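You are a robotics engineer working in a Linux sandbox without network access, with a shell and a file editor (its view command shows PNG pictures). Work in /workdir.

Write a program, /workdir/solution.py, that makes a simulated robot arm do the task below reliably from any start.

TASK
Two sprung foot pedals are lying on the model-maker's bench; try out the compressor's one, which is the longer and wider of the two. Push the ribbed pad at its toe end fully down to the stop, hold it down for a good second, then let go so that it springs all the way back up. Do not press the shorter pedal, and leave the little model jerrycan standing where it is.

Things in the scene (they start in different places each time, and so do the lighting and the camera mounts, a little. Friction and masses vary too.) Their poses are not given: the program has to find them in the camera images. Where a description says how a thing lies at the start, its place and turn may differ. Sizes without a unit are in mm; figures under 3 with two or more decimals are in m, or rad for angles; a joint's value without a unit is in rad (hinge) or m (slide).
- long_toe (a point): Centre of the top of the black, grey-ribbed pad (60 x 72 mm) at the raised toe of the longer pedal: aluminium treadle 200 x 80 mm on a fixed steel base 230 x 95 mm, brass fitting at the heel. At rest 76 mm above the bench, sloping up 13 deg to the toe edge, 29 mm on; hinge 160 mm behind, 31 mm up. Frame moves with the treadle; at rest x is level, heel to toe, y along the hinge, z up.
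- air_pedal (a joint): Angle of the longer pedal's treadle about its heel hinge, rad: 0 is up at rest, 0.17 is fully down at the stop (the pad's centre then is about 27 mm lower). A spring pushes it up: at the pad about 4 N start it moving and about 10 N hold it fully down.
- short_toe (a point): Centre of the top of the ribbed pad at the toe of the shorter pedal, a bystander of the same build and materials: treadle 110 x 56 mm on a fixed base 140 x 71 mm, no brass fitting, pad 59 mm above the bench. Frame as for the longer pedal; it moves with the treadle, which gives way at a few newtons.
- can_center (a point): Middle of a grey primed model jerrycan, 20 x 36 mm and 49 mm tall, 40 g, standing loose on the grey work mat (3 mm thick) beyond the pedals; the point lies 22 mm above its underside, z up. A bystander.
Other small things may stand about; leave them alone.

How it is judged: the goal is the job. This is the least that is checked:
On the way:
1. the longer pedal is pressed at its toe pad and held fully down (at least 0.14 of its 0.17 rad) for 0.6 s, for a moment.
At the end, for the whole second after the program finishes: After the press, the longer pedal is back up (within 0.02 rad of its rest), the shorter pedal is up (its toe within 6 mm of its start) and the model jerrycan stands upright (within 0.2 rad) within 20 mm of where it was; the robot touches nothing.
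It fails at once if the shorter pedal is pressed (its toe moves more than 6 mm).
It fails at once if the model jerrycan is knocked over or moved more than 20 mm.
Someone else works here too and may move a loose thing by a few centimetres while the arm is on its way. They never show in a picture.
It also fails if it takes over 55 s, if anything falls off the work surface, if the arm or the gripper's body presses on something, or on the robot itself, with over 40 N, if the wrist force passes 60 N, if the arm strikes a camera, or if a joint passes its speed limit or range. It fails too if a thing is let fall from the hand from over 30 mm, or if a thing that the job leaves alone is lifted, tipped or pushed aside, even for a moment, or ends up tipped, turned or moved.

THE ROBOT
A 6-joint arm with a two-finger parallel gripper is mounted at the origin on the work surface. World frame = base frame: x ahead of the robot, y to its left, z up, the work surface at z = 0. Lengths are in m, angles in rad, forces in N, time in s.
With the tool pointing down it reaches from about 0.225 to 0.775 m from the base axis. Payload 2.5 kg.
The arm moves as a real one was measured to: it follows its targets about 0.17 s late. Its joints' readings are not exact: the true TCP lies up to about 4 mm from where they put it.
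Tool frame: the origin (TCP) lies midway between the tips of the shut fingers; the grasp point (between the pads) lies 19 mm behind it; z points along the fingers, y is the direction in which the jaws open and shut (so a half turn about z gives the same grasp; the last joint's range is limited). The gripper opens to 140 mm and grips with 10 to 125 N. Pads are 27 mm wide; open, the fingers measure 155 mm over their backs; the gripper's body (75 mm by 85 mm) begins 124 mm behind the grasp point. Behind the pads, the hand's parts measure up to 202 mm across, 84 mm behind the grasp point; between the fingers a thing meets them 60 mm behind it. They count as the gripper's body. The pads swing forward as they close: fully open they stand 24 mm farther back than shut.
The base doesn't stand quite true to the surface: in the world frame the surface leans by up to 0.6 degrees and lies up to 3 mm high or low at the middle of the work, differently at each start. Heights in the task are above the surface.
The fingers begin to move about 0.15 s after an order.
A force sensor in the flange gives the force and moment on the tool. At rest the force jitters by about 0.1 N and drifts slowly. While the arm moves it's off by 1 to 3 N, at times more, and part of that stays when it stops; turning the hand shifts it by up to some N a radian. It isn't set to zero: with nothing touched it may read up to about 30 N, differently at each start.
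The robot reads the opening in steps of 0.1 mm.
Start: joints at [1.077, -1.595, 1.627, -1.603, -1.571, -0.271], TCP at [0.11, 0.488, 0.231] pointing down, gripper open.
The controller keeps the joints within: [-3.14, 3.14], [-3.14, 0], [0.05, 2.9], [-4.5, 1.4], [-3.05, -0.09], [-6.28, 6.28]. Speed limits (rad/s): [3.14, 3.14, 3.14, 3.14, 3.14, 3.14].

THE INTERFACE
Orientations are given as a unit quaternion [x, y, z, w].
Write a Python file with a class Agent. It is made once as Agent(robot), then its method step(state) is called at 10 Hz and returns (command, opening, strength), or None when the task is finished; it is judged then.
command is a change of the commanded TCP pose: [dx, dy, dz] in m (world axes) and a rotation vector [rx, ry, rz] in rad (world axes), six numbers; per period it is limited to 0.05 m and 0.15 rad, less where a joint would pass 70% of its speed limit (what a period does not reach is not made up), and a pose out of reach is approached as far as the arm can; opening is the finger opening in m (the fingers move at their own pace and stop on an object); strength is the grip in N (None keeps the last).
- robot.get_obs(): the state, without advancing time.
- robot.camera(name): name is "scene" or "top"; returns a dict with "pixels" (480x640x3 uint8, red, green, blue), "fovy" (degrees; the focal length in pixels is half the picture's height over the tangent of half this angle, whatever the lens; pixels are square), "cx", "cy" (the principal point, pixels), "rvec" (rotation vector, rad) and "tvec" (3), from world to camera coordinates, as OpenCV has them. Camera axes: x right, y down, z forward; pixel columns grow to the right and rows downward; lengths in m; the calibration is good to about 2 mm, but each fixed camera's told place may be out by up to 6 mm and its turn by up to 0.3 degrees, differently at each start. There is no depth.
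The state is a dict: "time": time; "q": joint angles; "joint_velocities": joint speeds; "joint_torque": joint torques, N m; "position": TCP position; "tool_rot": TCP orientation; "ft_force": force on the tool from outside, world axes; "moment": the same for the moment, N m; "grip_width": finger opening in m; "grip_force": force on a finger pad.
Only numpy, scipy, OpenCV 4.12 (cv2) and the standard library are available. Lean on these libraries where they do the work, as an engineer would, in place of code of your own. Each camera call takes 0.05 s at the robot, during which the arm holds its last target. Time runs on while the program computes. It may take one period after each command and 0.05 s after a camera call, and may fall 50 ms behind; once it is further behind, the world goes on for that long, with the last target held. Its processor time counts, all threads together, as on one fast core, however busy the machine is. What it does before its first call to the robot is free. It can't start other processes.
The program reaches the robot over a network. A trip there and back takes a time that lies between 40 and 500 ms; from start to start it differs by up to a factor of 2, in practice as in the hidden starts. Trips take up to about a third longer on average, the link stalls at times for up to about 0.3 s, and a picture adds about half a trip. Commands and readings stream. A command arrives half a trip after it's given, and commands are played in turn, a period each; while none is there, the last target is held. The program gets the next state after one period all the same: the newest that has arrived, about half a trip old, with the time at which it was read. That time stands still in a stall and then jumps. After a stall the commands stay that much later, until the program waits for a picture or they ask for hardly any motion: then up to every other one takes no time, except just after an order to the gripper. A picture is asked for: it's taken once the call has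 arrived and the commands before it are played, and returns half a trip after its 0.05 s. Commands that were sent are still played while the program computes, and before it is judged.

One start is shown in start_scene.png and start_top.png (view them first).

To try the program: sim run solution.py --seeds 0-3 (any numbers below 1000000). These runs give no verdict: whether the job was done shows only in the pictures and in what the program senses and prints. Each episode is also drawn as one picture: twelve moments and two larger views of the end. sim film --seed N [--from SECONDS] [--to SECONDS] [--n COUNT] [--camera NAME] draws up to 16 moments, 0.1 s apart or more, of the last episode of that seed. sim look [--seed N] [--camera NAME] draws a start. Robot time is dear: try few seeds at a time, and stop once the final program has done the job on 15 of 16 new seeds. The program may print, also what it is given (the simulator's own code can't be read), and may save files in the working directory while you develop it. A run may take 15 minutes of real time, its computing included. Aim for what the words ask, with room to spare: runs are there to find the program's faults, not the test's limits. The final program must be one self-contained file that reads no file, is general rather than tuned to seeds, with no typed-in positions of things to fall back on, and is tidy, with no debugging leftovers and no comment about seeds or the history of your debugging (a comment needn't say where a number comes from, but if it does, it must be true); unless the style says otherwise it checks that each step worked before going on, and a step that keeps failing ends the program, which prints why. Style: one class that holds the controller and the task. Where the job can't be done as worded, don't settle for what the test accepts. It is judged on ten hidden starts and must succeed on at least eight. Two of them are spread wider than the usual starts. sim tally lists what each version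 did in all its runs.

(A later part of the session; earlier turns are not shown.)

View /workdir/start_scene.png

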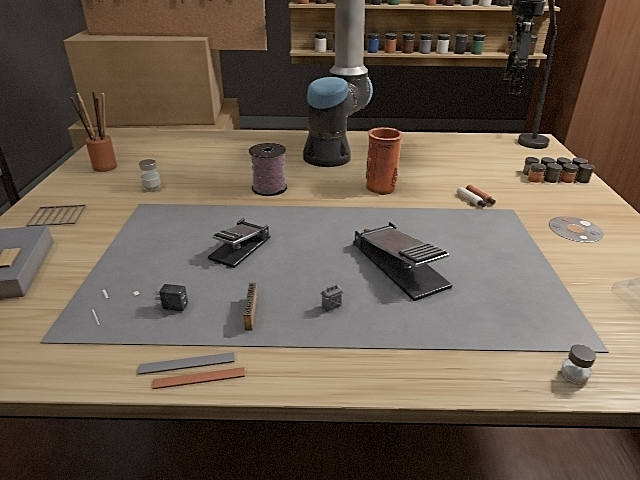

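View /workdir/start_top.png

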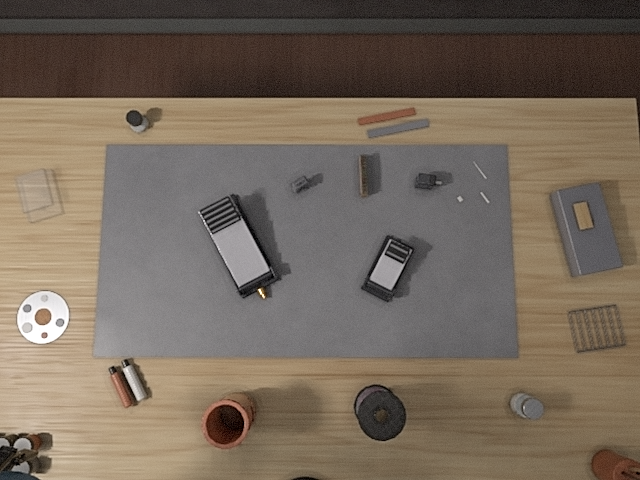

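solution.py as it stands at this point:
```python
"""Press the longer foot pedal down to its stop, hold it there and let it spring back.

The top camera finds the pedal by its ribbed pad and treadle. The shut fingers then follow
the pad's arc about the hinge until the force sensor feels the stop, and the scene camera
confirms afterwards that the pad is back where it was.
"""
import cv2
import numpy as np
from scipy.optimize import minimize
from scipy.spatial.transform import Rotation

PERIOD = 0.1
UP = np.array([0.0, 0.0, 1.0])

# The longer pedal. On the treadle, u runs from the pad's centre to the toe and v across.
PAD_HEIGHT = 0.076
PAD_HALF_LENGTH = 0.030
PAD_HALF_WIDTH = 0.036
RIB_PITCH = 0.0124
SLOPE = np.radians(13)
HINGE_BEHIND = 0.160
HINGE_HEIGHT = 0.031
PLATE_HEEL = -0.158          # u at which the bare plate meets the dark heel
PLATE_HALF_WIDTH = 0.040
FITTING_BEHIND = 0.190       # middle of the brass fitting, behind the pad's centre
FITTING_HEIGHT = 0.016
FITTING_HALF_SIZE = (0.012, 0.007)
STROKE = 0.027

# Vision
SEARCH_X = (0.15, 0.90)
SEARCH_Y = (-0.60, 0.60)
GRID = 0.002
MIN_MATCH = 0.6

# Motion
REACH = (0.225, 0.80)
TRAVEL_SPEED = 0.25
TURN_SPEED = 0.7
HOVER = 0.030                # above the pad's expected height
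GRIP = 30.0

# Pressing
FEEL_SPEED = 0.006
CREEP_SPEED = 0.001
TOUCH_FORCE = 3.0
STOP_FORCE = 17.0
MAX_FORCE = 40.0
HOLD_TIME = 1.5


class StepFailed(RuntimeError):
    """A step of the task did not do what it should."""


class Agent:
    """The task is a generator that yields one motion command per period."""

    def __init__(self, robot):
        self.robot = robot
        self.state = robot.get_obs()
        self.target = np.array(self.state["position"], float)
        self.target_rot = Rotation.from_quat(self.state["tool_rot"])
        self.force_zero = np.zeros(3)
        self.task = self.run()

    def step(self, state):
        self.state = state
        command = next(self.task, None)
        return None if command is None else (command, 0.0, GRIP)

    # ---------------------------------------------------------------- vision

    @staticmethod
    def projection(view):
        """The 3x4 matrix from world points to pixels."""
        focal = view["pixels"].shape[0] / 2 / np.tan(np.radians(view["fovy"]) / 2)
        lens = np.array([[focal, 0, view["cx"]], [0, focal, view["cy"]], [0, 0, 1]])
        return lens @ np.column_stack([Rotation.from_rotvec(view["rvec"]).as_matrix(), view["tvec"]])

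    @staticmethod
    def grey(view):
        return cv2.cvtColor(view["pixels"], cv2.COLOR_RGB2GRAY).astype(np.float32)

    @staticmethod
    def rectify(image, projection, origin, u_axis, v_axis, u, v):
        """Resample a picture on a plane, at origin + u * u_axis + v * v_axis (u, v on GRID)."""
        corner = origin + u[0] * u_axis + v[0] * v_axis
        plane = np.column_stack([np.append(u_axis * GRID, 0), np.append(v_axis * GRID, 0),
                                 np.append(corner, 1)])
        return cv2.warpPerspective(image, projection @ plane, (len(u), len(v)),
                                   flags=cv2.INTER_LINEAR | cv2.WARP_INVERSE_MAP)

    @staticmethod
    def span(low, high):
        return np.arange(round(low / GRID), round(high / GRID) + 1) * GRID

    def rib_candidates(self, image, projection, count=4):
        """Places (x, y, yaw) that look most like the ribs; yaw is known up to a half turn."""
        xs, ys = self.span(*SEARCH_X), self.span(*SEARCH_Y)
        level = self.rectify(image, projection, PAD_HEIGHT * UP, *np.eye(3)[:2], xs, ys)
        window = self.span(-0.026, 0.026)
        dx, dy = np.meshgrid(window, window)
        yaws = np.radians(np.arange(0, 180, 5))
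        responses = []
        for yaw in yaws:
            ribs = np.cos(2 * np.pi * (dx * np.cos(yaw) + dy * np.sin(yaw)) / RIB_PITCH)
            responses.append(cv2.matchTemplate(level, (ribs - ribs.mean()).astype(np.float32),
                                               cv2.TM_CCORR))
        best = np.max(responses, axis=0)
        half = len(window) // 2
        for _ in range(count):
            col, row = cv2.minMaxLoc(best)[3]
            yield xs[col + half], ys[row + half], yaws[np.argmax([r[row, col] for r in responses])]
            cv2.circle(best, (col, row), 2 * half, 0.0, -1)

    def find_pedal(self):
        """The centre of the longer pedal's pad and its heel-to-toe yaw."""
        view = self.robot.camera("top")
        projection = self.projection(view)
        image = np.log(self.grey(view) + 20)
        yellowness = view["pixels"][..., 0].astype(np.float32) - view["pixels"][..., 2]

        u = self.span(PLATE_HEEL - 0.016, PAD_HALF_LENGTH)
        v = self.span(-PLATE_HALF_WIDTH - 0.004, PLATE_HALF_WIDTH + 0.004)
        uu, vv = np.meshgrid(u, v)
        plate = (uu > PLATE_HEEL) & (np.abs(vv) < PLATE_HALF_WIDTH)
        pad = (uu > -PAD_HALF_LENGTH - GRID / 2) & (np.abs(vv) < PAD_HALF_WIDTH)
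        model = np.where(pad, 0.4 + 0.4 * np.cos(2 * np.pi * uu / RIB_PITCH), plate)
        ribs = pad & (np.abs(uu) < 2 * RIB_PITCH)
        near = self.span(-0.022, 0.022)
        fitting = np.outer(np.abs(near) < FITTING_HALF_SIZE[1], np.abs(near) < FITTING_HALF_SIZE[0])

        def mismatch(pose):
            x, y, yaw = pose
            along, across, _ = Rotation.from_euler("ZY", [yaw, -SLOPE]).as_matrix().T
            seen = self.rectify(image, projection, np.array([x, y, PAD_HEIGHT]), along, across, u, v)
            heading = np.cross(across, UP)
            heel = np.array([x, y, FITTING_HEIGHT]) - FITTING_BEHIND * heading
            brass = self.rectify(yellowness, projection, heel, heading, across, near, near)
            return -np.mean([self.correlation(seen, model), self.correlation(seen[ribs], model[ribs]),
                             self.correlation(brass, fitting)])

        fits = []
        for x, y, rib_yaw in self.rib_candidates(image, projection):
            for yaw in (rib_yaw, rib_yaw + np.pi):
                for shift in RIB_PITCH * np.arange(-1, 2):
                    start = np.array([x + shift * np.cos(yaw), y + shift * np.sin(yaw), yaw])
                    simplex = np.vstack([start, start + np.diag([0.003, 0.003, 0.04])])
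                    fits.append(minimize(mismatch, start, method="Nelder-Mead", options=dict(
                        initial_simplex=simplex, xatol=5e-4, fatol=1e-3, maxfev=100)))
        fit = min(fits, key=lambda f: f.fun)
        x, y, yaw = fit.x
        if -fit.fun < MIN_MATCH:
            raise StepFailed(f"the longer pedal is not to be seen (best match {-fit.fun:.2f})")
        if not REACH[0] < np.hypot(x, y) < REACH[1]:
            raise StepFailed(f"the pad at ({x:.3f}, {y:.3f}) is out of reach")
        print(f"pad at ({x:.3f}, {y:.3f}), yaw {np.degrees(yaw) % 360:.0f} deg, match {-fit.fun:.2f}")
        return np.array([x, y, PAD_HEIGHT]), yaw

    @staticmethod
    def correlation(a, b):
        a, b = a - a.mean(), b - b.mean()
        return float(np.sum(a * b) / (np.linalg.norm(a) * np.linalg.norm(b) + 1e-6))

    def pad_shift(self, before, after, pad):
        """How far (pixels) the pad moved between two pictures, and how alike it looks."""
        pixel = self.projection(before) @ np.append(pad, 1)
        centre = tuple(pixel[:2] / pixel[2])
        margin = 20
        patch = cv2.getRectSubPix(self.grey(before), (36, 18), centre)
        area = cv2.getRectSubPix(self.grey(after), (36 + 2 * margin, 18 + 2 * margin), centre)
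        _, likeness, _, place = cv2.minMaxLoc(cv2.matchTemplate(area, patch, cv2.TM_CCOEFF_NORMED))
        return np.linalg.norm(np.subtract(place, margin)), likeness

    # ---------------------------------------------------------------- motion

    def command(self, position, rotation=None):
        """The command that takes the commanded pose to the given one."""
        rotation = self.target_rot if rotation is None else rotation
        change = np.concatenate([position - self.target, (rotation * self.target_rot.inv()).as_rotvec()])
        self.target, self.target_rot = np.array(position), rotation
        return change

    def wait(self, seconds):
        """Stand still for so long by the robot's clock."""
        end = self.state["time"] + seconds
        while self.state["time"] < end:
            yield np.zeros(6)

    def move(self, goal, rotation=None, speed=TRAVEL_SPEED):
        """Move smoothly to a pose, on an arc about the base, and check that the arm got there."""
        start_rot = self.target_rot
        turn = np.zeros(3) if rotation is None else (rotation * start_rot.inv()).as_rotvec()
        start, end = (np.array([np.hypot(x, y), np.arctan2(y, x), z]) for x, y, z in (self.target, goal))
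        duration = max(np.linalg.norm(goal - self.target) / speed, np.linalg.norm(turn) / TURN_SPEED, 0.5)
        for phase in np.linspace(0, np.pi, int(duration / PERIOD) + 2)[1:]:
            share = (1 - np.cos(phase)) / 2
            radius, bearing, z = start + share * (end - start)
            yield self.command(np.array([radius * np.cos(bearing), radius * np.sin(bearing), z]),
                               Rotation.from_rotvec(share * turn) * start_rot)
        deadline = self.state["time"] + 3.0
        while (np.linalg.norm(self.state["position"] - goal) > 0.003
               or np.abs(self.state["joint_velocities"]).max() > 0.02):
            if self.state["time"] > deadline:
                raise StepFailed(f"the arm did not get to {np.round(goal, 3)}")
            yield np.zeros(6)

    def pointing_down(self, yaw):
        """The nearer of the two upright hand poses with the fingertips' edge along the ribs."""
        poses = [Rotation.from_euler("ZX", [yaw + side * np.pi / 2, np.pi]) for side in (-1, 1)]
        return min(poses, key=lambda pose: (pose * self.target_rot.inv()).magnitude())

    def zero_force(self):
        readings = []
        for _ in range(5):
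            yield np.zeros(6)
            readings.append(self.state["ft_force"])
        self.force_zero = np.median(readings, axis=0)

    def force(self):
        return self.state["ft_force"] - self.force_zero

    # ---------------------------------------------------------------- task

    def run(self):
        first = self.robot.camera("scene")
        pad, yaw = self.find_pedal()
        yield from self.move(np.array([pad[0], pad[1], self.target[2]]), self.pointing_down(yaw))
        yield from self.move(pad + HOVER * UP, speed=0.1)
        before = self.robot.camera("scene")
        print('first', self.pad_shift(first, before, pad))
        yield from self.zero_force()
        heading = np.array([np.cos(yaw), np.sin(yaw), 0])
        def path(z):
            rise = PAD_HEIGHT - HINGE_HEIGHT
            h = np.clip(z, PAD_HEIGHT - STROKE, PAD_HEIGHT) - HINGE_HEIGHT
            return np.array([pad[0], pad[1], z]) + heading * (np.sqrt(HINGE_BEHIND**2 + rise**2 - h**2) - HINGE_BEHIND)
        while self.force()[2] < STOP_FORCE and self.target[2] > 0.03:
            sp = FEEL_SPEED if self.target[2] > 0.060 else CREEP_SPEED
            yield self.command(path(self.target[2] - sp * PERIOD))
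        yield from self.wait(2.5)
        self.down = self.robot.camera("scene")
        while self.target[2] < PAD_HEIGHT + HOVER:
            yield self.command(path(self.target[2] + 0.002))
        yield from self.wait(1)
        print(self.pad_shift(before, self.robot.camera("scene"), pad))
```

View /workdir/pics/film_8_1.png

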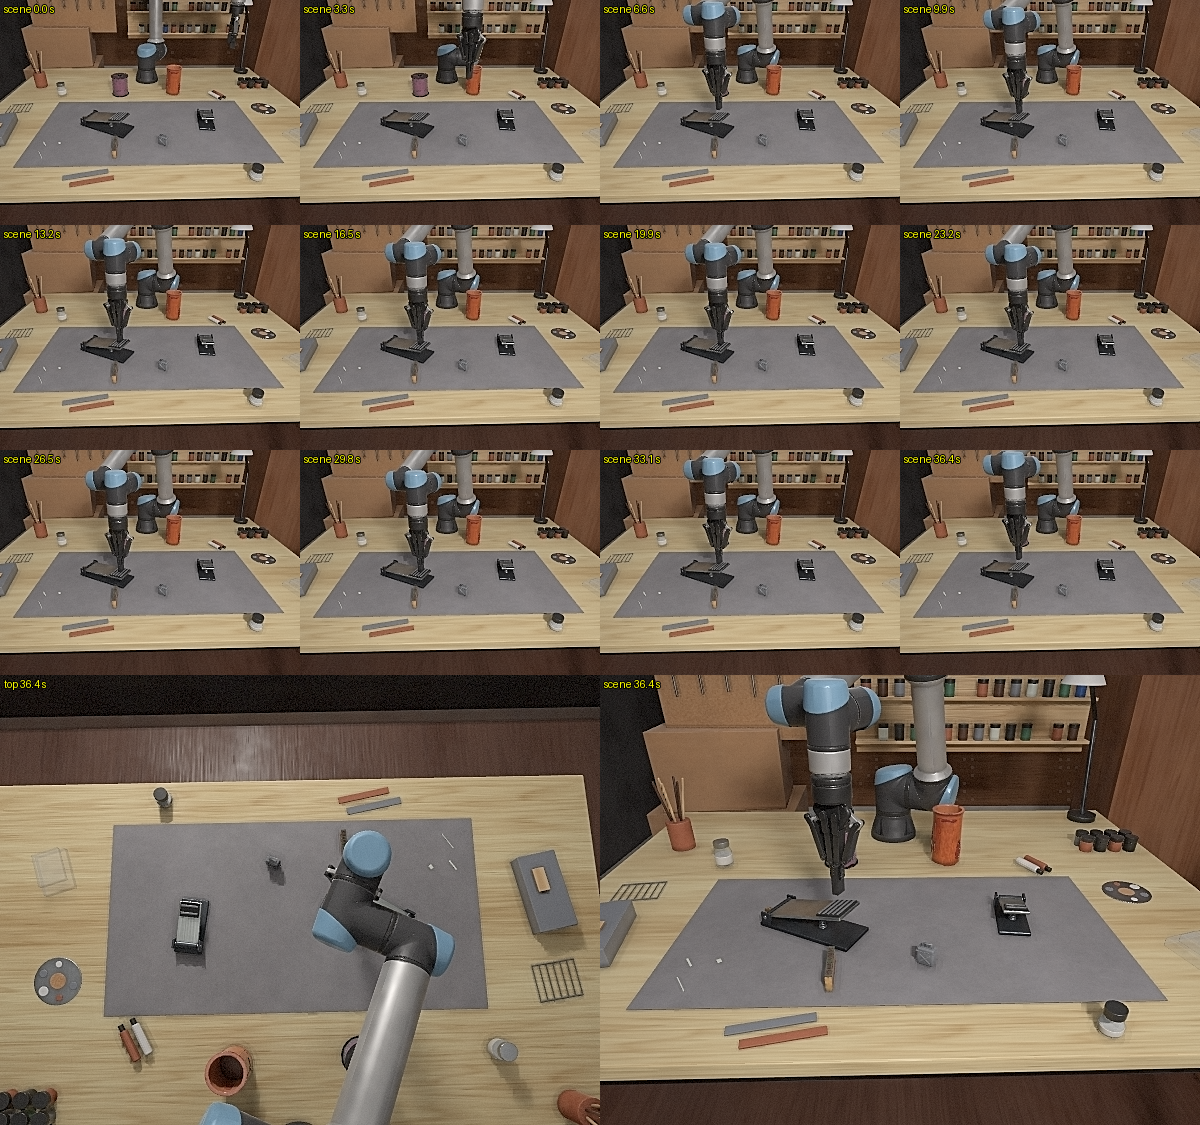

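```bash
cd /workdir; python3 - <<'E'
s=open('solution.py').read()
s=s[:s.index("    def run(self):")]+'''    @staticmethod
    def on_arc(pad, yaw, z):
        """The point at height z on the way of the pad's centre, continued straight up and down."""
        radius = np.hypot(HINGE_BEHIND, PAD_HEIGHT - HINGE_HEIGHT)
        rise = np.clip(z, PAD_HEIGHT - STROKE, PAD_HEIGHT) - HINGE_HEIGHT
        ahead = np.sqrt(radius ** 2 - rise ** 2) - HINGE_BEHIND
        return np.array([pad[0] + ahead * np.cos(yaw), pad[1] + ahead * np.sin(yaw), z])

    def press(self, pad, yaw):
        """Go down until the stop is felt, creeping over the last part of the stroke."""
        touch = None
        last_time = None
        while (force := self.upward_force()) < STOP_FORCE:
            if force < TOUCH_FORCE:
                touch = None
            elif touch is None:
                touch = self.state["position"][2]
            z = self.target[2]
            if z < PAD_HEIGHT - STROKE - HEIGHT_DOUBT:
                raise StepFailed("no stop was felt under the pad")
            if self.state["time"] == last_time:
                speed = 0.0  # The link has stalled, so the force is out of date.
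            elif z < (PAD_HEIGHT if touch is None else touch) - CREEP_DEPTH:
                speed = CREEP_SPEED
            else:
                speed = FEEL_SPEED
            last_time = self.state["time"]
            yield self.command(self.on_arc(pad, yaw, z - speed * PERIOD))
        stroke = 0.0 if touch is None else touch - self.state["position"][2]
        if stroke < MIN_STROKE:
            raise StepFailed(f"the pad stopped after only {stroke * 1000:.0f} mm")
        print(f"stop felt after {stroke * 1000:.1f} mm")

    def hold(self):
        """Stay on the stop, checking that the pedal stays loaded."""
        forces = []
        for command in self.wait(HOLD_TIME):
            yield command
            forces.append(self.upward_force())
        if min(forces) < HOLD_FORCE:
            raise StepFailed(f"the force fell to {min(forces):.1f} N while holding")
        print(f"held for {HOLD_TIME} s with {min(forces):.0f} to {max(forces):.0f} N")

    def release(self, pad, yaw, before):
        """Lift off, and compare the pad with the picture from before the press."""
        while self.target[2] < PAD_HEIGHT:
            yield self.command(self.on_arc(pad, yaw, self.target[2] + LIFT_SPEED * PERIOD))
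        yield from self.move(pad + HOVER * UP, speed=LIFT_SPEED)
        for _ in range(ATTEMPTS):
            shift, likeness = self.pad_shift(before, self.robot.camera("scene"), pad)
            if shift <= MAX_PAD_SHIFT and likeness > MIN_LIKENESS:
                print(f"pedal back up (shift {shift:.0f} px, likeness {likeness:.2f})")
                return
            yield from self.wait(0.5)
        raise StepFailed(f"the pedal is not back up (shift {shift:.0f} px, likeness {likeness:.2f})")

    def run(self):
        """Look, press, hold and release; after a failed step, withdraw and start again."""
        home, home_rot = self.target, self.target_rot
        for _ in range(ATTEMPTS):
            try:
                pad, yaw = self.find_pedal()
                yield from self.move(np.append(pad[:2], home[2]), self.pointing_down(yaw))
                yield from self.move(pad + HOVER * UP, speed=DESCENT_SPEED)
                if self.state["grip_width"] > SHUT_WIDTH:
                    raise StepFailed("the fingers did not shut")
                before = self.robot.camera("scene")
                yield from self.zero_force()
                yield from self.press(pad, yaw)
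                yield from self.hold()
                yield from self.release(pad, yaw, before)
                return
            except StepFailed as failure:
                print(f"step failed: {failure}")
            yield from self.move(np.append(self.target[:2], home[2]), speed=DESCENT_SPEED)
            if self.state["time"] > LATEST_RETRY:
                raise StepFailed("no time is left for another attempt")
            yield from self.move(home, home_rot)
        raise StepFailed(f"all {ATTEMPTS} attempts failed")
'''
s=s[:s.index("# Vision\n")]+'''# Vision
SEARCH_X = (0.15, 0.90)
SEARCH_Y = (-0.60, 0.60)
GRID = 0.002
MIN_MATCH = 0.55
MAX_PAD_SHIFT = 1            # pixels in the scene picture, about 2 mm each
MIN_LIKENESS = 0.85

# Motion; the speeds of smooth moves are their means.
REACH = (0.225, 0.80)
TRAVEL_SPEED = 0.25
TURN_SPEED = 0.5
DESCENT_SPEED = 0.1
HOVER = 0.030                # above the pad's expected height
GRIP = 30.0
SHUT_WIDTH = 0.003

# Pressing
FEEL_SPEED = 0.006
CREEP_SPEED = 0.0015         # keeps the force low at the stop although readings come late
LIFT_SPEED = 0.04
CREEP_DEPTH = 0.021          # below the first touch
MIN_STROKE = 0.022
HEIGHT_DOUBT = 0.018         # how far the stop may lie below its expected height
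TOUCH_FORCE = 2.5
STOP_FORCE = 16.0            # well above what the spring alone can give
HOLD_FORCE = 12.0
MAX_FORCE = 40.0
HOLD_TIME = 1.3

ATTEMPTS = 3
LATEST_RETRY = 25.0


'''+s[s.index("class StepFailed"):]
s=s.replace('''        command = next(self.task, None)
''','''        try:
            command = next(self.task, None)
        except StepFailed as failure:
            print(f"giving up: {failure}")
            return None
''')
s=s.replace('''    def force(self):
        return self.state["ft_force"] - self.force_zero
''','''    def upward_force(self):
        """How hard the fingers are pushed up; too great a force in any direction is a failure."""
        force = self.state["ft_force"] - self.force_zero
        if np.linalg.norm(force) > MAX_FORCE:
            raise StepFailed(f"the force rose to {np.linalg.norm(force):.0f} N")
        return force[2]
''')
s=s.replace('''            if self.state["time"] > deadline:
''','''            if self.state["time"] > deadline:
                self.target = np.array(self.state["position"], float)
                self.target_rot = Rotation.from_quat(self.state["tool_rot"])
''')
s=s.replace('''    def zero_force(self):
''','''    def zero_force(self):
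        """Take the present reading as no contact."""
''')
s=s.replace("The top camera finds the pedal by its ribbed pad and treadle. The shut fingers then follow\nthe pad's arc about the hinge until the force sensor feels the stop, and the scene camera\nconfirms afterwards that the pad is back where it was.","The top camera finds the pedal by its ribbed pad, treadle and brass fitting. The shut fingers\nthen follow the pad's arc about the hinge until the force sensor feels the stop, and the scene\ncamera confirms afterwards that the pad is back where it was.")
open('solution.py','w').write(s)
E
python3 - <<'E'
import pickle,glob,cv2,numpy as np,sys
sys.path.insert(0,'/workdir');import solution as S
rows=[]
for f,pad in zip(sorted(glob.glob('/workdir/data/r*.pkl')),([.483,.345,.076],[.603,-.122,.076])):
    log,pics=pickle.load(open(f,'rb'));sc=[v for n,v in pics if n=='scene']
    a=S.Agent.__new__(S.Agent);print('pressed vs before',a.pad_shift(sc[1],sc[2],np.array(pad)))
    p=a.projection(sc[0])@np.r_[pad,1];u=(p[:2]/p[2]).astype(int)
    rows.append(np.hstack([cv2.resize(v['pixels'][u[1]-50:u[1]+50,u[0]-90:u[0]+50,::-1],None,fx=4,fy=4,interpolation=2) for v in sc[1:]]))
cv2.imwrite('/workdir/z.png',np.vstack(rows))
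E
sim run solution.py --seeds 100-103
```

View /workdir/z.png

```text
pressed vs before (np.float64(9.055385138137417), 0.5943052172660828)
pressed vs before (np.float64(13.92838827718412), 0.3570525646209717)
seed 100: ran (26.38 s, 0.42 s of it while the program computed)
  peaks (forces smoothed over 0.04 s; joint_speed as a share of its limit): {'wrist_N': 22.27, 'joint_speed': 0.23}
  printed:
    pad at (0.572, 0.107), yaw 297 deg, match 0.89
    stop felt after 31.0 mm
    held for 1.3 s with 17 to 20 N
    pedal back up (shift 0 px, likeness 1.00)
seed 101: ran (26.83 s, 0.51 s of it while the program computed)
  peaks (forces smoothed over 0.04 s; joint_speed as a share of its limit): {'wrist_N': 19.31, 'joint_speed': 0.31}
  printed:
    pad at (0.645, -0.193), yaw 23 deg, match 0.88
    stop felt after 28.9 mm
    held for 1.3 s with 16 to 19 N
    pedal back up (shift 0 px, likeness 1.00)
seed 102: ran (26.36 s, 0.43 s of it while the program computed)
  peaks (forces smoothed over 0.04 s; joint_speed as a share of its limit): {'wrist_N': 20.11, 'joint_speed': 0.22}
  printed:
    pad at (0.593, 0.082), yaw 332 deg, match 0.88
    stop felt after 30.0 mm
    held for 1.3 s with 17 to 20 N
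    pedal back up (shift 0 px, likeness 1.00)
seed 103: ran (27.62 s, 0.37 s of it while the program computed)
  peaks (forces smoothed over 0.04 s; joint_speed as a share of its limit): {'wrist_N': 22.0, 'joint_speed': 0.38}
  printed:
    pad at (0.587, -0.248), yaw 50 deg, match 0.86
    stop felt after 30.1 mm
    held for 1.3 s with 17 to 20 N
    pedal back up (shift 0 px, likeness 1.00)
seed 100 drawn, picture: /workdir/pics/film_12_100.png
seed 101 drawn, picture: /workdir/pics/film_12_101.png
seed 102 drawn, picture: /workdir/pics/film_12_102.png
seed 103 drawn, picture: /workdir/pics/film_12_103.png
4 run
```

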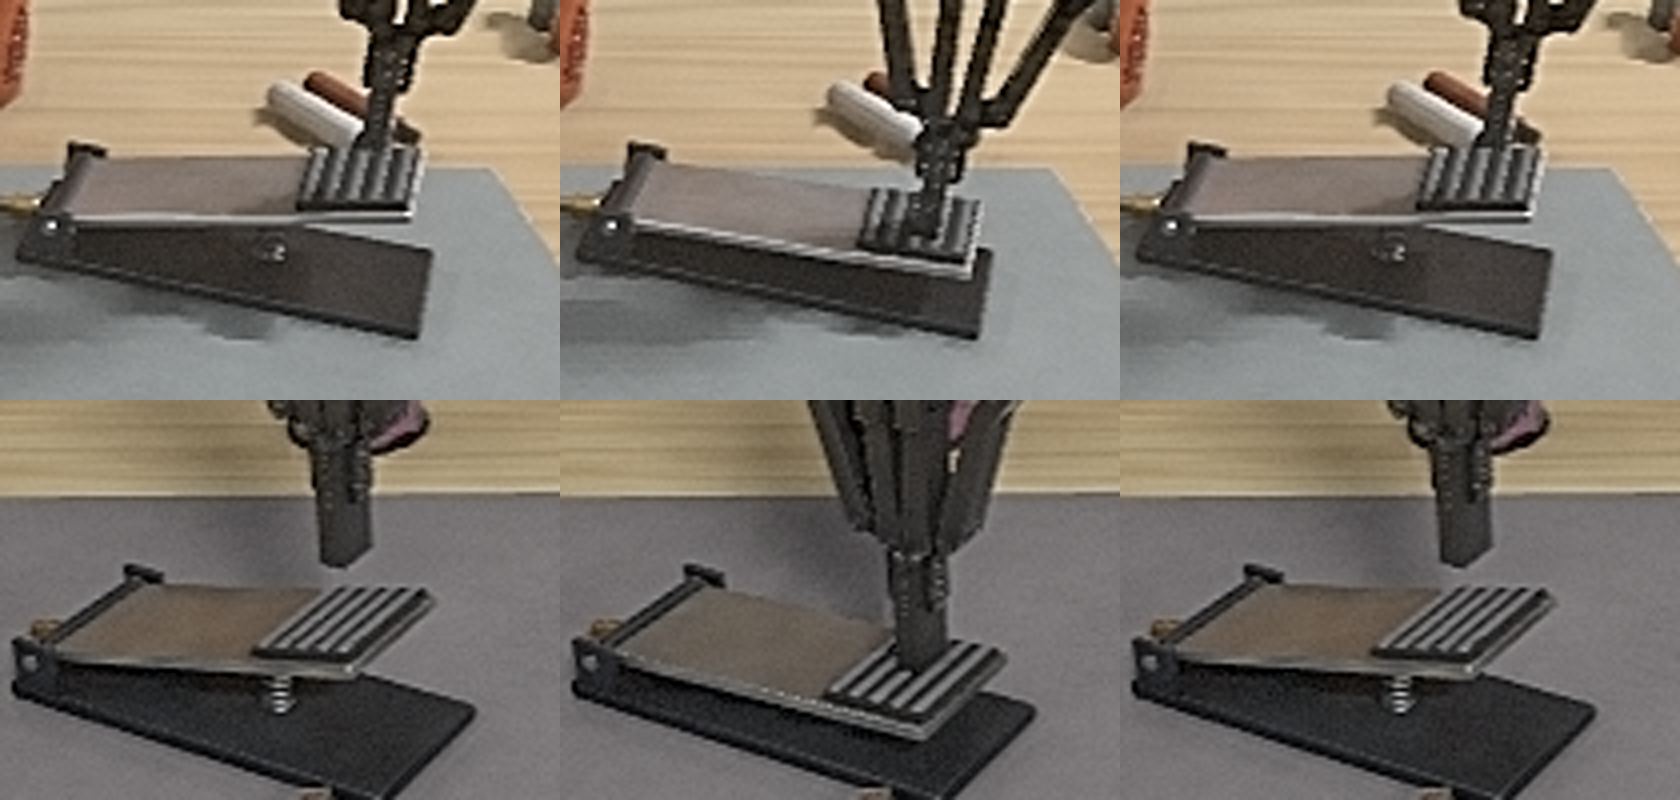

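```bash
cd /workdir; cat solution.py; cat > mock.py <<'E'
import pickle,glob,numpy as np,solution as S
from scipy.spatial.transform import Rotation as Ro
d=pickle.load(open(sorted(glob.glob('data/g*.pkl'))[0],'rb'))
def go(name,top=.076,stroke=.029,lag=3,blind=False):
    print('--',name)
    class R:
        def get_obs(s): return d['st']
        def camera(s,n): return dict(d[n],pixels=d[n]['pixels']*0) if blind else d[n]
    a=S.Agent(R());h=[d['st']['position'].copy()]*(lag+1);t=0;pk=0
    while t<80:
        p=h[-lag];dz=top-p[2];f=0 if dz<0 else 4+6*dz/stroke+8000*max(dz-stroke,0);pk=max(pk,f)
        c=a.step(dict(d['st'],time=t,position=p,ft_force=np.array([0,0,f]),grip_width=0,joint_velocities=(p-h[-lag-1])[[0,1,2]*2]*20))
        if c is None:break
        assert np.linalg.norm(c[0][:3])<.05 and np.linalg.norm(c[0][3:])<.15
        h.append(h[-1]+c[0][:3]);t+=.1
    print('t %.1f peak %.0f z %.3f'%(t,pk,h[-1][2]))
go('slow link, high',top=.088,stroke=.026,lag=11);go('slow link, low',top=.064,lag=11);go('nothing there',top=0);go('jammed',stroke=.008);go('blind',blind=True)
E
python3 mock.py
```

```text
"""Press the longer foot pedal down to its stop, hold it there and let it spring back.

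The top camera finds the pedal by its ribbed pad, treadle and brass fitting. The shut fingers
then follow the pad's arc about the hinge until the force sensor feels the stop, and the scene
camera confirms afterwards that the pad is back where it was.
"""
import cv2
import numpy as np
from scipy.optimize import minimize
from scipy.spatial.transform import Rotation

PERIOD = 0.1
UP = np.array([0.0, 0.0, 1.0])

# The longer pedal. On the treadle, u runs from the pad's centre to the toe and v across.
PAD_HEIGHT = 0.076
PAD_HALF_LENGTH = 0.030
PAD_HALF_WIDTH = 0.036
RIB_PITCH = 0.0124
SLOPE = np.radians(13)
HINGE_BEHIND = 0.160
HINGE_HEIGHT = 0.031
PLATE_HEEL = -0.158          # u at which the bare plate meets the dark heel
PLATE_HALF_WIDTH = 0.040
FITTING_BEHIND = 0.190       # middle of the brass fitting, behind the pad's centre
FITTING_HEIGHT = 0.016
FITTING_HALF_SIZE = (0.012, 0.007)
STROKE = 0.027

# Vision
SEARCH_X = (0.15, 0.90)
SEARCH_Y = (-0.60, 0.60)
GRID = 0.002
MIN_MATCH = 0.55
MAX_PAD_SHIFT = 1            # pixels in the scene picture, about 2 mm each
MIN_LIKENESS = 0.85

# Motion; the speeds of smooth moves are their means.
REACH = (0.225, 0.80)
TRAVEL_SPEED = 0.25
TURN_SPEED = 0.5
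DESCENT_SPEED = 0.1
HOVER = 0.030                # above the pad's expected height
GRIP = 30.0
SHUT_WIDTH = 0.003

# Pressing
FEEL_SPEED = 0.006
CREEP_SPEED = 0.0015         # keeps the force low at the stop although readings come late
LIFT_SPEED = 0.04
CREEP_DEPTH = 0.021          # below the first touch
MIN_STROKE = 0.022
HEIGHT_DOUBT = 0.018         # how far the stop may lie below its expected height
TOUCH_FORCE = 2.5
STOP_FORCE = 16.0            # well above what the spring alone can give
HOLD_FORCE = 12.0
MAX_FORCE = 40.0
HOLD_TIME = 1.3

ATTEMPTS = 3
LATEST_RETRY = 25.0


class StepFailed(RuntimeError):
    """A step of the task did not do what it should."""


class Agent:
    """The task is a generator that yields one motion command per period."""

    def __init__(self, robot):
        self.robot = robot
        self.state = robot.get_obs()
        self.target = np.array(self.state["position"], float)
        self.target_rot = Rotation.from_quat(self.state["tool_rot"])
        self.force_zero = np.zeros(3)
        self.task = self.run()

    def step(self, state):
        self.state = state
        try:
            command = next(self.task, None)
        except StepFailed as failure:
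            print(f"giving up: {failure}")
            return None
        return None if command is None else (command, 0.0, GRIP)

    # ---------------------------------------------------------------- vision

    @staticmethod
    def projection(view):
        """The 3x4 matrix from world points to pixels."""
        focal = view["pixels"].shape[0] / 2 / np.tan(np.radians(view["fovy"]) / 2)
        lens = np.array([[focal, 0, view["cx"]], [0, focal, view["cy"]], [0, 0, 1]])
        return lens @ np.column_stack([Rotation.from_rotvec(view["rvec"]).as_matrix(), view["tvec"]])

    @staticmethod
    def grey(view):
        return cv2.cvtColor(view["pixels"], cv2.COLOR_RGB2GRAY).astype(np.float32)

    @staticmethod
    def rectify(image, projection, origin, u_axis, v_axis, u, v):
        """Resample a picture on a plane, at origin + u * u_axis + v * v_axis (u, v on GRID)."""
        corner = origin + u[0] * u_axis + v[0] * v_axis
        plane = np.column_stack([np.append(u_axis * GRID, 0), np.append(v_axis * GRID, 0),
                                 np.append(corner, 1)])
        return cv2.warpPerspective(image, projection @ plane, (len(u), len(v)),
                                   flags=cv2.INTER_LINEAR | cv2.WARP_INVERSE_MAP)

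    @staticmethod
    def span(low, high):
        return np.arange(round(low / GRID), round(high / GRID) + 1) * GRID

    def rib_candidates(self, image, projection, count=4):
        """Places (x, y, yaw) that look most like the ribs; yaw is known up to a half turn."""
        xs, ys = self.span(*SEARCH_X), self.span(*SEARCH_Y)
        level = self.rectify(image, projection, PAD_HEIGHT * UP, *np.eye(3)[:2], xs, ys)
        window = self.span(-0.026, 0.026)
        dx, dy = np.meshgrid(window, window)
        yaws = np.radians(np.arange(0, 180, 5))
        responses = []
        for yaw in yaws:
            ribs = np.cos(2 * np.pi * (dx * np.cos(yaw) + dy * np.sin(yaw)) / RIB_PITCH)
            responses.append(cv2.matchTemplate(level, (ribs - ribs.mean()).astype(np.float32),
                                               cv2.TM_CCORR))
        best = np.max(responses, axis=0)
        half = len(window) // 2
        for _ in range(count):
            col, row = cv2.minMaxLoc(best)[3]
            yield xs[col + half], ys[row + half], yaws[np.argmax([r[row, col] for r in responses])]
            cv2.circle(best, (col, row), 2 * half, 0.0, -1)

    def find_pedal(self):
        """The centre of the longer pedal's pad and its heel-to-toe yaw."""
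        view = self.robot.camera("top")
        projection = self.projection(view)
        image = np.log(self.grey(view) + 20)
        yellowness = view["pixels"][..., 0].astype(np.float32) - view["pixels"][..., 2]

        u = self.span(PLATE_HEEL - 0.016, PAD_HALF_LENGTH)
        v = self.span(-PLATE_HALF_WIDTH - 0.004, PLATE_HALF_WIDTH + 0.004)
        uu, vv = np.meshgrid(u, v)
        plate = (uu > PLATE_HEEL) & (np.abs(vv) < PLATE_HALF_WIDTH)
        pad = (uu > -PAD_HALF_LENGTH - GRID / 2) & (np.abs(vv) < PAD_HALF_WIDTH)
        model = np.where(pad, 0.4 + 0.4 * np.cos(2 * np.pi * uu / RIB_PITCH), plate)
        ribs = pad & (np.abs(uu) < 2 * RIB_PITCH)
        near = self.span(-0.022, 0.022)
        fitting = np.outer(np.abs(near) < FITTING_HALF_SIZE[1], np.abs(near) < FITTING_HALF_SIZE[0])

        def mismatch(pose):
            x, y, yaw = pose
            along, across, _ = Rotation.from_euler("ZY", [yaw, -SLOPE]).as_matrix().T
            seen = self.rectify(image, projection, np.array([x, y, PAD_HEIGHT]), along, across, u, v)
            heading = np.cross(across, UP)
            heel = np.array([x, y, FITTING_HEIGHT]) - FITTING_BEHIND * heading
            brass = self.rectify(yellowness, projection, heel, heading, across, near, near)
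            return -np.mean([self.correlation(seen, model), self.correlation(seen[ribs], model[ribs]),
                             self.correlation(brass, fitting)])

        fits = []
        for x, y, rib_yaw in self.rib_candidates(image, projection):
            for yaw in (rib_yaw, rib_yaw + np.pi):
                for shift in RIB_PITCH * np.arange(-1, 2):
                    start = np.array([x + shift * np.cos(yaw), y + shift * np.sin(yaw), yaw])
                    simplex = np.vstack([start, start + np.diag([0.003, 0.003, 0.04])])
                    fits.append(minimize(mismatch, start, method="Nelder-Mead", options=dict(
                        initial_simplex=simplex, xatol=5e-4, fatol=1e-3, maxfev=100)))
        fit = min(fits, key=lambda f: f.fun)
        x, y, yaw = fit.x
        if -fit.fun < MIN_MATCH:
            raise StepFailed(f"the longer pedal is not to be seen (best match {-fit.fun:.2f})")
        if not REACH[0] < np.hypot(x, y) < REACH[1]:
            raise StepFailed(f"the pad at ({x:.3f}, {y:.3f}) is out of reach")
        print(f"pad at ({x:.3f}, {y:.3f}), yaw {np.degrees(yaw) % 360:.0f} deg, match {-fit.fun:.2f}")
        return np.array([x, y, PAD_HEIGHT]), yaw

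    @staticmethod
    def correlation(a, b):
        a, b = a - a.mean(), b - b.mean()
        return float(np.sum(a * b) / (np.linalg.norm(a) * np.linalg.norm(b) + 1e-6))

    def pad_shift(self, before, after, pad):
        """How far (pixels) the pad moved between two pictures, and how alike it looks."""
        pixel = self.projection(before) @ np.append(pad, 1)
        centre = tuple(pixel[:2] / pixel[2])
        margin = 20
        patch = cv2.getRectSubPix(self.grey(before), (36, 18), centre)
        area = cv2.getRectSubPix(self.grey(after), (36 + 2 * margin, 18 + 2 * margin), centre)
        _, likeness, _, place = cv2.minMaxLoc(cv2.matchTemplate(area, patch, cv2.TM_CCOEFF_NORMED))
        return np.linalg.norm(np.subtract(place, margin)), likeness

    # ---------------------------------------------------------------- motion

    def command(self, position, rotation=None):
        """The command that takes the commanded pose to the given one."""
        rotation = self.target_rot if rotation is None else rotation
        change = np.concatenate([position - self.target, (rotation * self.target_rot.inv()).as_rotvec()])
        self.target, self.target_rot = np.array(position), rotation
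        return change

    def wait(self, seconds):
        """Stand still for so long by the robot's clock."""
        end = self.state["time"] + seconds
        while self.state["time"] < end:
            yield np.zeros(6)

    def move(self, goal, rotation=None, speed=TRAVEL_SPEED):
        """Move smoothly to a pose, on an arc about the base, and check that the arm got there."""
        start_rot = self.target_rot
        turn = np.zeros(3) if rotation is None else (rotation * start_rot.inv()).as_rotvec()
        start, end = (np.array([np.hypot(x, y), np.arctan2(y, x), z]) for x, y, z in (self.target, goal))
        duration = max(np.linalg.norm(goal - self.target) / speed, np.linalg.norm(turn) / TURN_SPEED, 0.5)
        for phase in np.linspace(0, np.pi, int(duration / PERIOD) + 2)[1:]:
            share = (1 - np.cos(phase)) / 2
            radius, bearing, z = start + share * (end - start)
            yield self.command(np.array([radius * np.cos(bearing), radius * np.sin(bearing), z]),
                               Rotation.from_rotvec(share * turn) * start_rot)
        deadline = self.state["time"] + 3.0
        while (np.linalg.norm(self.state["position"] - goal) > 0.003
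               or np.abs(self.state["joint_velocities"]).max() > 0.02):
            if self.state["time"] > deadline:
                self.target = np.array(self.state["position"], float)
                self.target_rot = Rotation.from_quat(self.state["tool_rot"])
                raise StepFailed(f"the arm did not get to {np.round(goal, 3)}")
            yield np.zeros(6)

    def pointing_down(self, yaw):
        """The nearer of the two upright hand poses with the fingertips' edge along the ribs."""
        poses = [Rotation.from_euler("ZX", [yaw + side * np.pi / 2, np.pi]) for side in (-1, 1)]
        return min(poses, key=lambda pose: (pose * self.target_rot.inv()).magnitude())

    def zero_force(self):
        """Take the present reading as no contact."""
        readings = []
        for _ in range(5):
            yield np.zeros(6)
            readings.append(self.state["ft_force"])
        self.force_zero = np.median(readings, axis=0)

    def upward_force(self):
        """How hard the fingers are pushed up; too great a force in any direction is a failure."""
        force = self.state["ft_force"] - self.force_zero
        if np.linalg.norm(force) > MAX_FORCE:
            raise StepFailed(f"the force rose to {np.linalg.norm(force):.0f} N")
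        return force[2]

    # ---------------------------------------------------------------- task

    @staticmethod
    def on_arc(pad, yaw, z):
        """The point at height z on the way of the pad's centre, continued straight up and down."""
        radius = np.hypot(HINGE_BEHIND, PAD_HEIGHT - HINGE_HEIGHT)
        rise = np.clip(z, PAD_HEIGHT - STROKE, PAD_HEIGHT) - HINGE_HEIGHT
        ahead = np.sqrt(radius ** 2 - rise ** 2) - HINGE_BEHIND
        return np.array([pad[0] + ahead * np.cos(yaw), pad[1] + ahead * np.sin(yaw), z])

    def press(self, pad, yaw):
        """Go down until the stop is felt, creeping over the last part of the stroke."""
        touch = None
        last_time = None
        while (force := self.upward_force()) < STOP_FORCE:
            if force < TOUCH_FORCE:
                touch = None
            elif touch is None:
                touch = self.state["position"][2]
            z = self.target[2]
            if z < PAD_HEIGHT - STROKE - HEIGHT_DOUBT:
                raise StepFailed("no stop was felt under the pad")
            if self.state["time"] == last_time:
                speed = 0.0  # The link has stalled, so the force is out of date.
            elif z < (PAD_HEIGHT if touch is None else touch) - CREEP_DEPTH:
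                speed = CREEP_SPEED
            else:
                speed = FEEL_SPEED
            last_time = self.state["time"]
            yield self.command(self.on_arc(pad, yaw, z - speed * PERIOD))
        stroke = 0.0 if touch is None else touch - self.state["position"][2]
        if stroke < MIN_STROKE:
            raise StepFailed(f"the pad stopped after only {stroke * 1000:.0f} mm")
        print(f"stop felt after {stroke * 1000:.1f} mm")

    def hold(self):
        """Stay on the stop, checking that the pedal stays loaded."""
        forces = []
        for command in self.wait(HOLD_TIME):
            yield command
            forces.append(self.upward_force())
        if min(forces) < HOLD_FORCE:
            raise StepFailed(f"the force fell to {min(forces):.1f} N while holding")
        print(f"held for {HOLD_TIME} s with {min(forces):.0f} to {max(forces):.0f} N")

    def release(self, pad, yaw, before):
        """Lift off, and compare the pad with the picture from before the press."""
        while self.target[2] < PAD_HEIGHT:
            yield self.command(self.on_arc(pad, yaw, self.target[2] + LIFT_SPEED * PERIOD))
        yield from self.move(pad + HOVER * UP, speed=LIFT_SPEED)
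        for _ in range(ATTEMPTS):
            shift, likeness = self.pad_shift(before, self.robot.camera("scene"), pad)
            if shift <= MAX_PAD_SHIFT and likeness > MIN_LIKENESS:
                print(f"pedal back up (shift {shift:.0f} px, likeness {likeness:.2f})")
                return
            yield from self.wait(0.5)
        raise StepFailed(f"the pedal is not back up (shift {shift:.0f} px, likeness {likeness:.2f})")

    def run(self):
        """Look, press, hold and release; after a failed step, withdraw and start again."""
        home, home_rot = self.target, self.target_rot
        for _ in range(ATTEMPTS):
            try:
                pad, yaw = self.find_pedal()
                yield from self.move(np.append(pad[:2], home[2]), self.pointing_down(yaw))
                yield from self.move(pad + HOVER * UP, speed=DESCENT_SPEED)
                if self.state["grip_width"] > SHUT_WIDTH:
                    raise StepFailed("the fingers did not shut")
                before = self.robot.camera("scene")
                yield from self.zero_force()
                yield from self.press(pad, yaw)
                yield from self.hold()
                yield from self.release(pad, yaw, before)
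                return
            except StepFailed as failure:
                print(f"step failed: {failure}")
            yield from self.move(np.append(self.target[:2], home[2]), speed=DESCENT_SPEED)
            if self.state["time"] > LATEST_RETRY:
                raise StepFailed("no time is left for another attempt")
            yield from self.move(home, home_rot)
        raise StepFailed(f"all {ATTEMPTS} attempts failed")
-- slow link, high
pad at (0.592, -0.193), yaw 11 deg, match 0.88
stop felt after 26.9 mm
held for 1.3 s with 18 to 29 N
pedal back up (shift 0 px, likeness 1.00)
t 22.4 peak 29 z 0.106
-- slow link, low
pad at (0.592, -0.193), yaw 11 deg, match 0.88
stop felt after 29.8 mm
held for 1.3 s with 18 to 29 N
pedal back up (shift 0 px, likeness 1.00)
t 29.1 peak 29 z 0.106
-- nothing there
pad at (0.592, -0.193), yaw 11 deg, match 0.88
step failed: no stop was felt under the pad
giving up: no time is left for another attempt
t 32.8 peak 0 z 0.231
-- jammed
pad at (0.592, -0.193), yaw 11 deg, match 0.88
step failed: the pad stopped after only 9 mm
pad at (0.592, -0.193), yaw 11 deg, match 0.88
step failed: the pad stopped after only 9 mm
giving up: no time is left for another attempt
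t 32.7 peak 29 z 0.231
-- blind
step failed: the longer pedal is not to be seen (best match 0.04)
step failed: the longer pedal is not to be seen (best match 0.04)
step failed: the longer pedal is not to be seen (best match 0.04)
giving up: all 3 attempts failed
t 3.6 peak 0 z 0.231
```

```bash
cd /workdir; sim run solution.py --seeds 104-109
```

```text
seed 104: ran (25.8 s, 0.42 s of it while the program computed)
  peaks (forces smoothed over 0.04 s; joint_speed as a share of its limit): {'wrist_N': 22.98, 'joint_speed': 0.22}
  printed:
    pad at (0.601, 0.085), yaw 308 deg, match 0.88
    stop felt after 28.9 mm
    held for 1.3 s with 18 to 21 N
    pedal back up (shift 0 px, likeness 1.00)
seed 105: ran (25.57 s, 0.49 s of it while the program computed)
  peaks (forces smoothed over 0.04 s; joint_speed as a share of its limit): {'wrist_N': 21.58, 'joint_speed': 0.25}
  printed:
    pad at (0.556, 0.300), yaw 0 deg, match 0.85
    stop felt after 30.8 mm
    held for 1.3 s with 18 to 20 N
    pedal back up (shift 0 px, likeness 1.00)
seed 106: ran (27.46 s, 0.37 s of it while the program computed)
  peaks (forces smoothed over 0.04 s; joint_speed as a share of its limit): {'wrist_N': 20.98, 'joint_speed': 0.26}
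  printed:
    pad at (0.541, -0.351), yaw 355 deg, match 0.82
    stop felt after 29.1 mm
    held for 1.3 s with 18 to 20 N
    pedal back up (shift 0 px, likeness 1.00)
seed 107: ran (24.77 s, 0.34 s of it while the program computed)
  peaks (forces smoothed over 0.04 s; joint_speed as a share of its limit): {'wrist_N': 21.81, 'joint_speed': 0.42}
  printed:
    pad at (0.497, 0.251), yaw 52 deg, match 0.86
    stop felt after 27.9 mm
    held for 1.3 s with 18 to 21 N
    pedal back up (shift 0 px, likeness 1.00)
seed 108: ran (24.82 s, 0.39 s of it while the program computed)
  peaks (forces smoothed over 0.04 s; joint_speed as a share of its limit): {'wrist_N': 19.87, 'joint_speed': 0.3}
  printed:
    pad at (0.679, 0.227), yaw 19 deg, match 0.86
    stop felt after 29.1 mm
    held for 1.3 s with 18 to 19 N
    pedal back up (shift 0 px, likeness 1.00)
seed 109: ran (26.28 s, 0.27 s of it while the program computed)
  peaks (forces smoothed over 0.04 s; joint_speed as a share of its limit): {'wrist_N': 19.15, 'joint_speed': 0.24}
  printed:
    pad at (0.565, -0.330), yaw 337 deg, match 0.88
    stop felt after 30.1 mm
    held for 1.3 s with 18 to 20 N
    pedal back up (shift 0 px, likeness 1.00)
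seed 104 drawn, picture: /workdir/pics/film_18_104.png
seed 105 drawn, picture: /workdir/pics/film_18_105.png
seed 106 drawn, picture: /workdir/pics/film_18_106.png
seed 107 drawn, picture: /workdir/pics/film_18_107.png
seed 108 drawn, picture: /workdir/pics/film_18_108.png
seed 109 drawn, picture: /workdir/pics/film_18_109.png
6 run
```

```bash
cd /workdir; sim run solution.py --seeds 110-115; sim tally; python3 - <<'E'
import cv2,glob,numpy as np
t=[]
for s in range(100,116):
    im=cv2.imread(glob.glob(f'pics/film_*_{s}.png')[0])
    c=lambda r,k:cv2.resize(im[r*225+55:r*225+185,k*300+30:k*300+280],None,fx=1.25,fy=1.25,interpolation=2)
    x=np.hstack([c(0,0),c(2,1),c(2,3)]);cv2.putText(x,str(s),(4,16),0,.6,(0,255,255),2);t.append(x)
cv2.imwrite('z.png',np.vstack([np.hstack(t[i:i+2]) for i in range(0,16,2)]))
E
```

View /workdir/z.png

```text
seed 110: ran (25.57 s, 0.27 s of it while the program computed)
  peaks (forces smoothed over 0.04 s; joint_speed as a share of its limit): {'wrist_N': 21.06, 'joint_speed': 0.27}
  printed:
    pad at (0.604, -0.138), yaw 0 deg, match 0.89
    stop felt after 27.5 mm
    held for 1.3 s with 17 to 20 N
    pedal back up (shift 0 px, likeness 0.99)
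seed 111: ran (25.99 s, 0.28 s of it while the program computed)
  peaks (forces smoothed over 0.04 s; joint_speed as a share of its limit): {'wrist_N': 20.86, 'joint_speed': 0.3}
  printed:
    pad at (0.674, 0.115), yaw 21 deg, match 0.88
    stop felt after 29.1 mm
    held for 1.3 s with 17 to 20 N
    pedal back up (shift 0 px, likeness 1.00)
seed 112: ran (25.89 s, 0.52 s of it while the program computed)
  peaks (forces smoothed over 0.04 s; joint_speed as a share of its limit): {'wrist_N': 22.58, 'joint_speed': 0.23}
  printed:
    pad at (0.528, 0.184), yaw 293 deg, match 0.87
    stop felt after 28.9 mm
    held for 1.3 s with 18 to 22 N
    pedal back up (shift 0 px, likeness 1.00)
seed 113: ran (25.97 s, 0.26 s of it while the program computed)
  peaks (forces smoothed over 0.04 s; joint_speed as a share of its limit): {'wrist_N': 21.97, 'joint_speed': 0.31}
  printed:
    pad at (0.610, 0.175), yaw 15 deg, match 0.87
    stop felt after 30.8 mm
    held for 1.3 s with 18 to 21 N
    pedal back up (shift 0 px, likeness 1.00)
seed 114: ran (25.73 s, 0.39 s of it while the program computed)
  peaks (forces smoothed over 0.04 s; joint_speed as a share of its limit): {'wrist_N': 21.31, 'joint_speed': 0.36}
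  printed:
    pad at (0.535, -0.201), yaw 28 deg, match 0.86
    stop felt after 28.1 mm
    held for 1.3 s with 18 to 20 N
    pedal back up (shift 0 px, likeness 1.00)
seed 115: ran (26.17 s, 0.49 s of it while the program computed)
  peaks (forces smoothed over 0.04 s; joint_speed as a share of its limit): {'wrist_N': 20.56, 'joint_speed': 0.36}
  printed:
    pad at (0.689, -0.061), yaw 44 deg, match 0.87
    stop felt after 28.3 mm
    held for 1.3 s with 18 to 20 N
    pedal back up (shift 0 px, likeness 1.00)
seed 110 drawn, picture: /workdir/pics/film_24_110.png
seed 111 drawn, picture: /workdir/pics/film_24_111.png
seed 112 drawn, picture: /workdir/pics/film_24_112.png
seed 113 drawn, picture: /workdir/pics/film_24_113.png
seed 114 drawn, picture: /workdir/pics/film_24_114.png
seed 115 drawn, picture: /workdir/pics/film_24_115.png
6 run
version 1, grab.py: 6 runs, on seeds 0-5; peak wrist force 0 N, highest fall 0 mm, largest shift of a thing to be left alone 0 mm
version 2, dev.py: 2 runs, on seeds 0-1; peak wrist force 22 N, highest fall 0 mm, largest shift of a thing to be left alone 0 mm
version 3, solution.py as it stands: 16 runs, on seeds 100-115; peak wrist force 23 N, highest fall 0 mm, largest shift of a thing to be left alone 0 mm
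```

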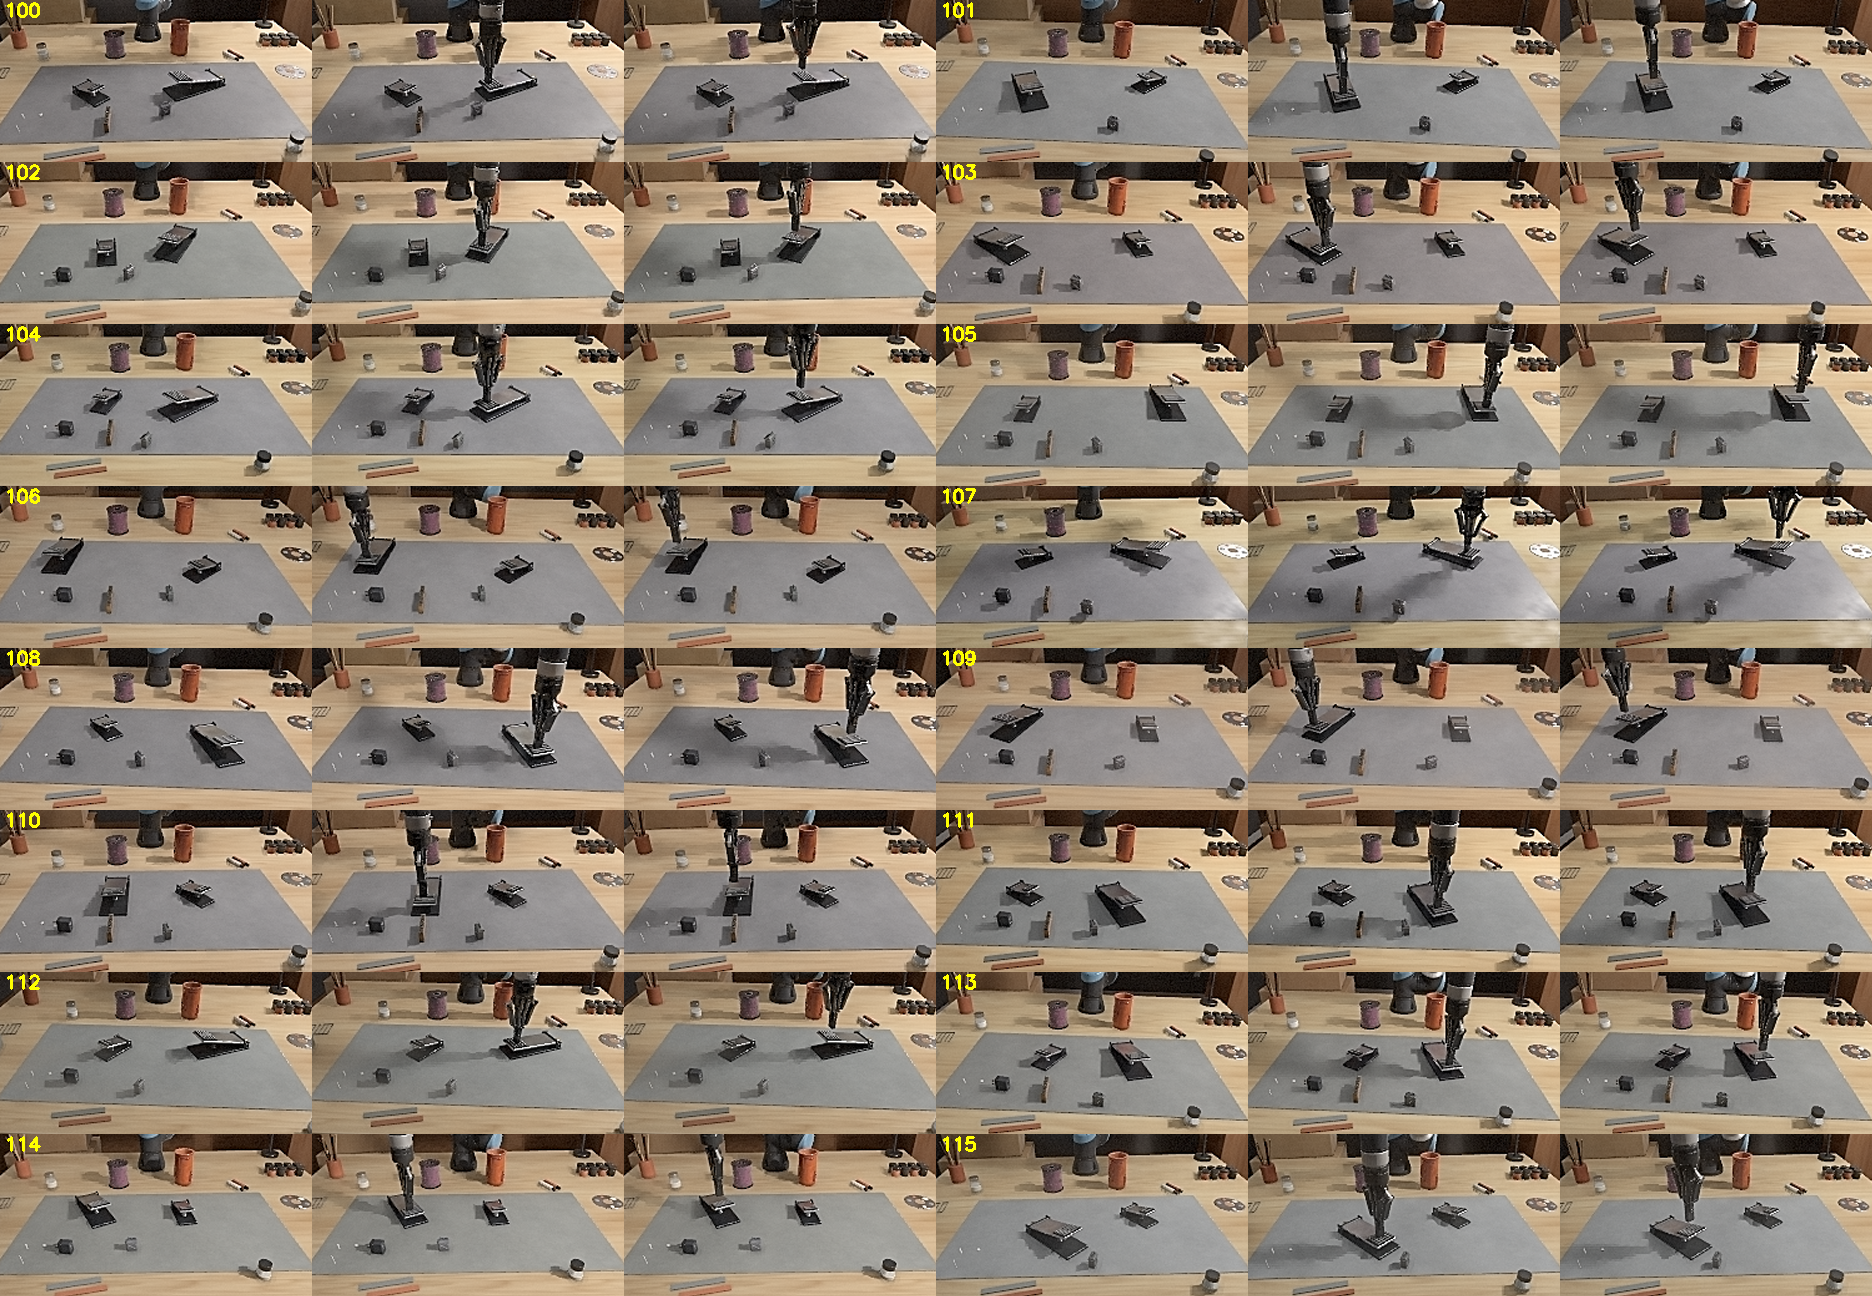

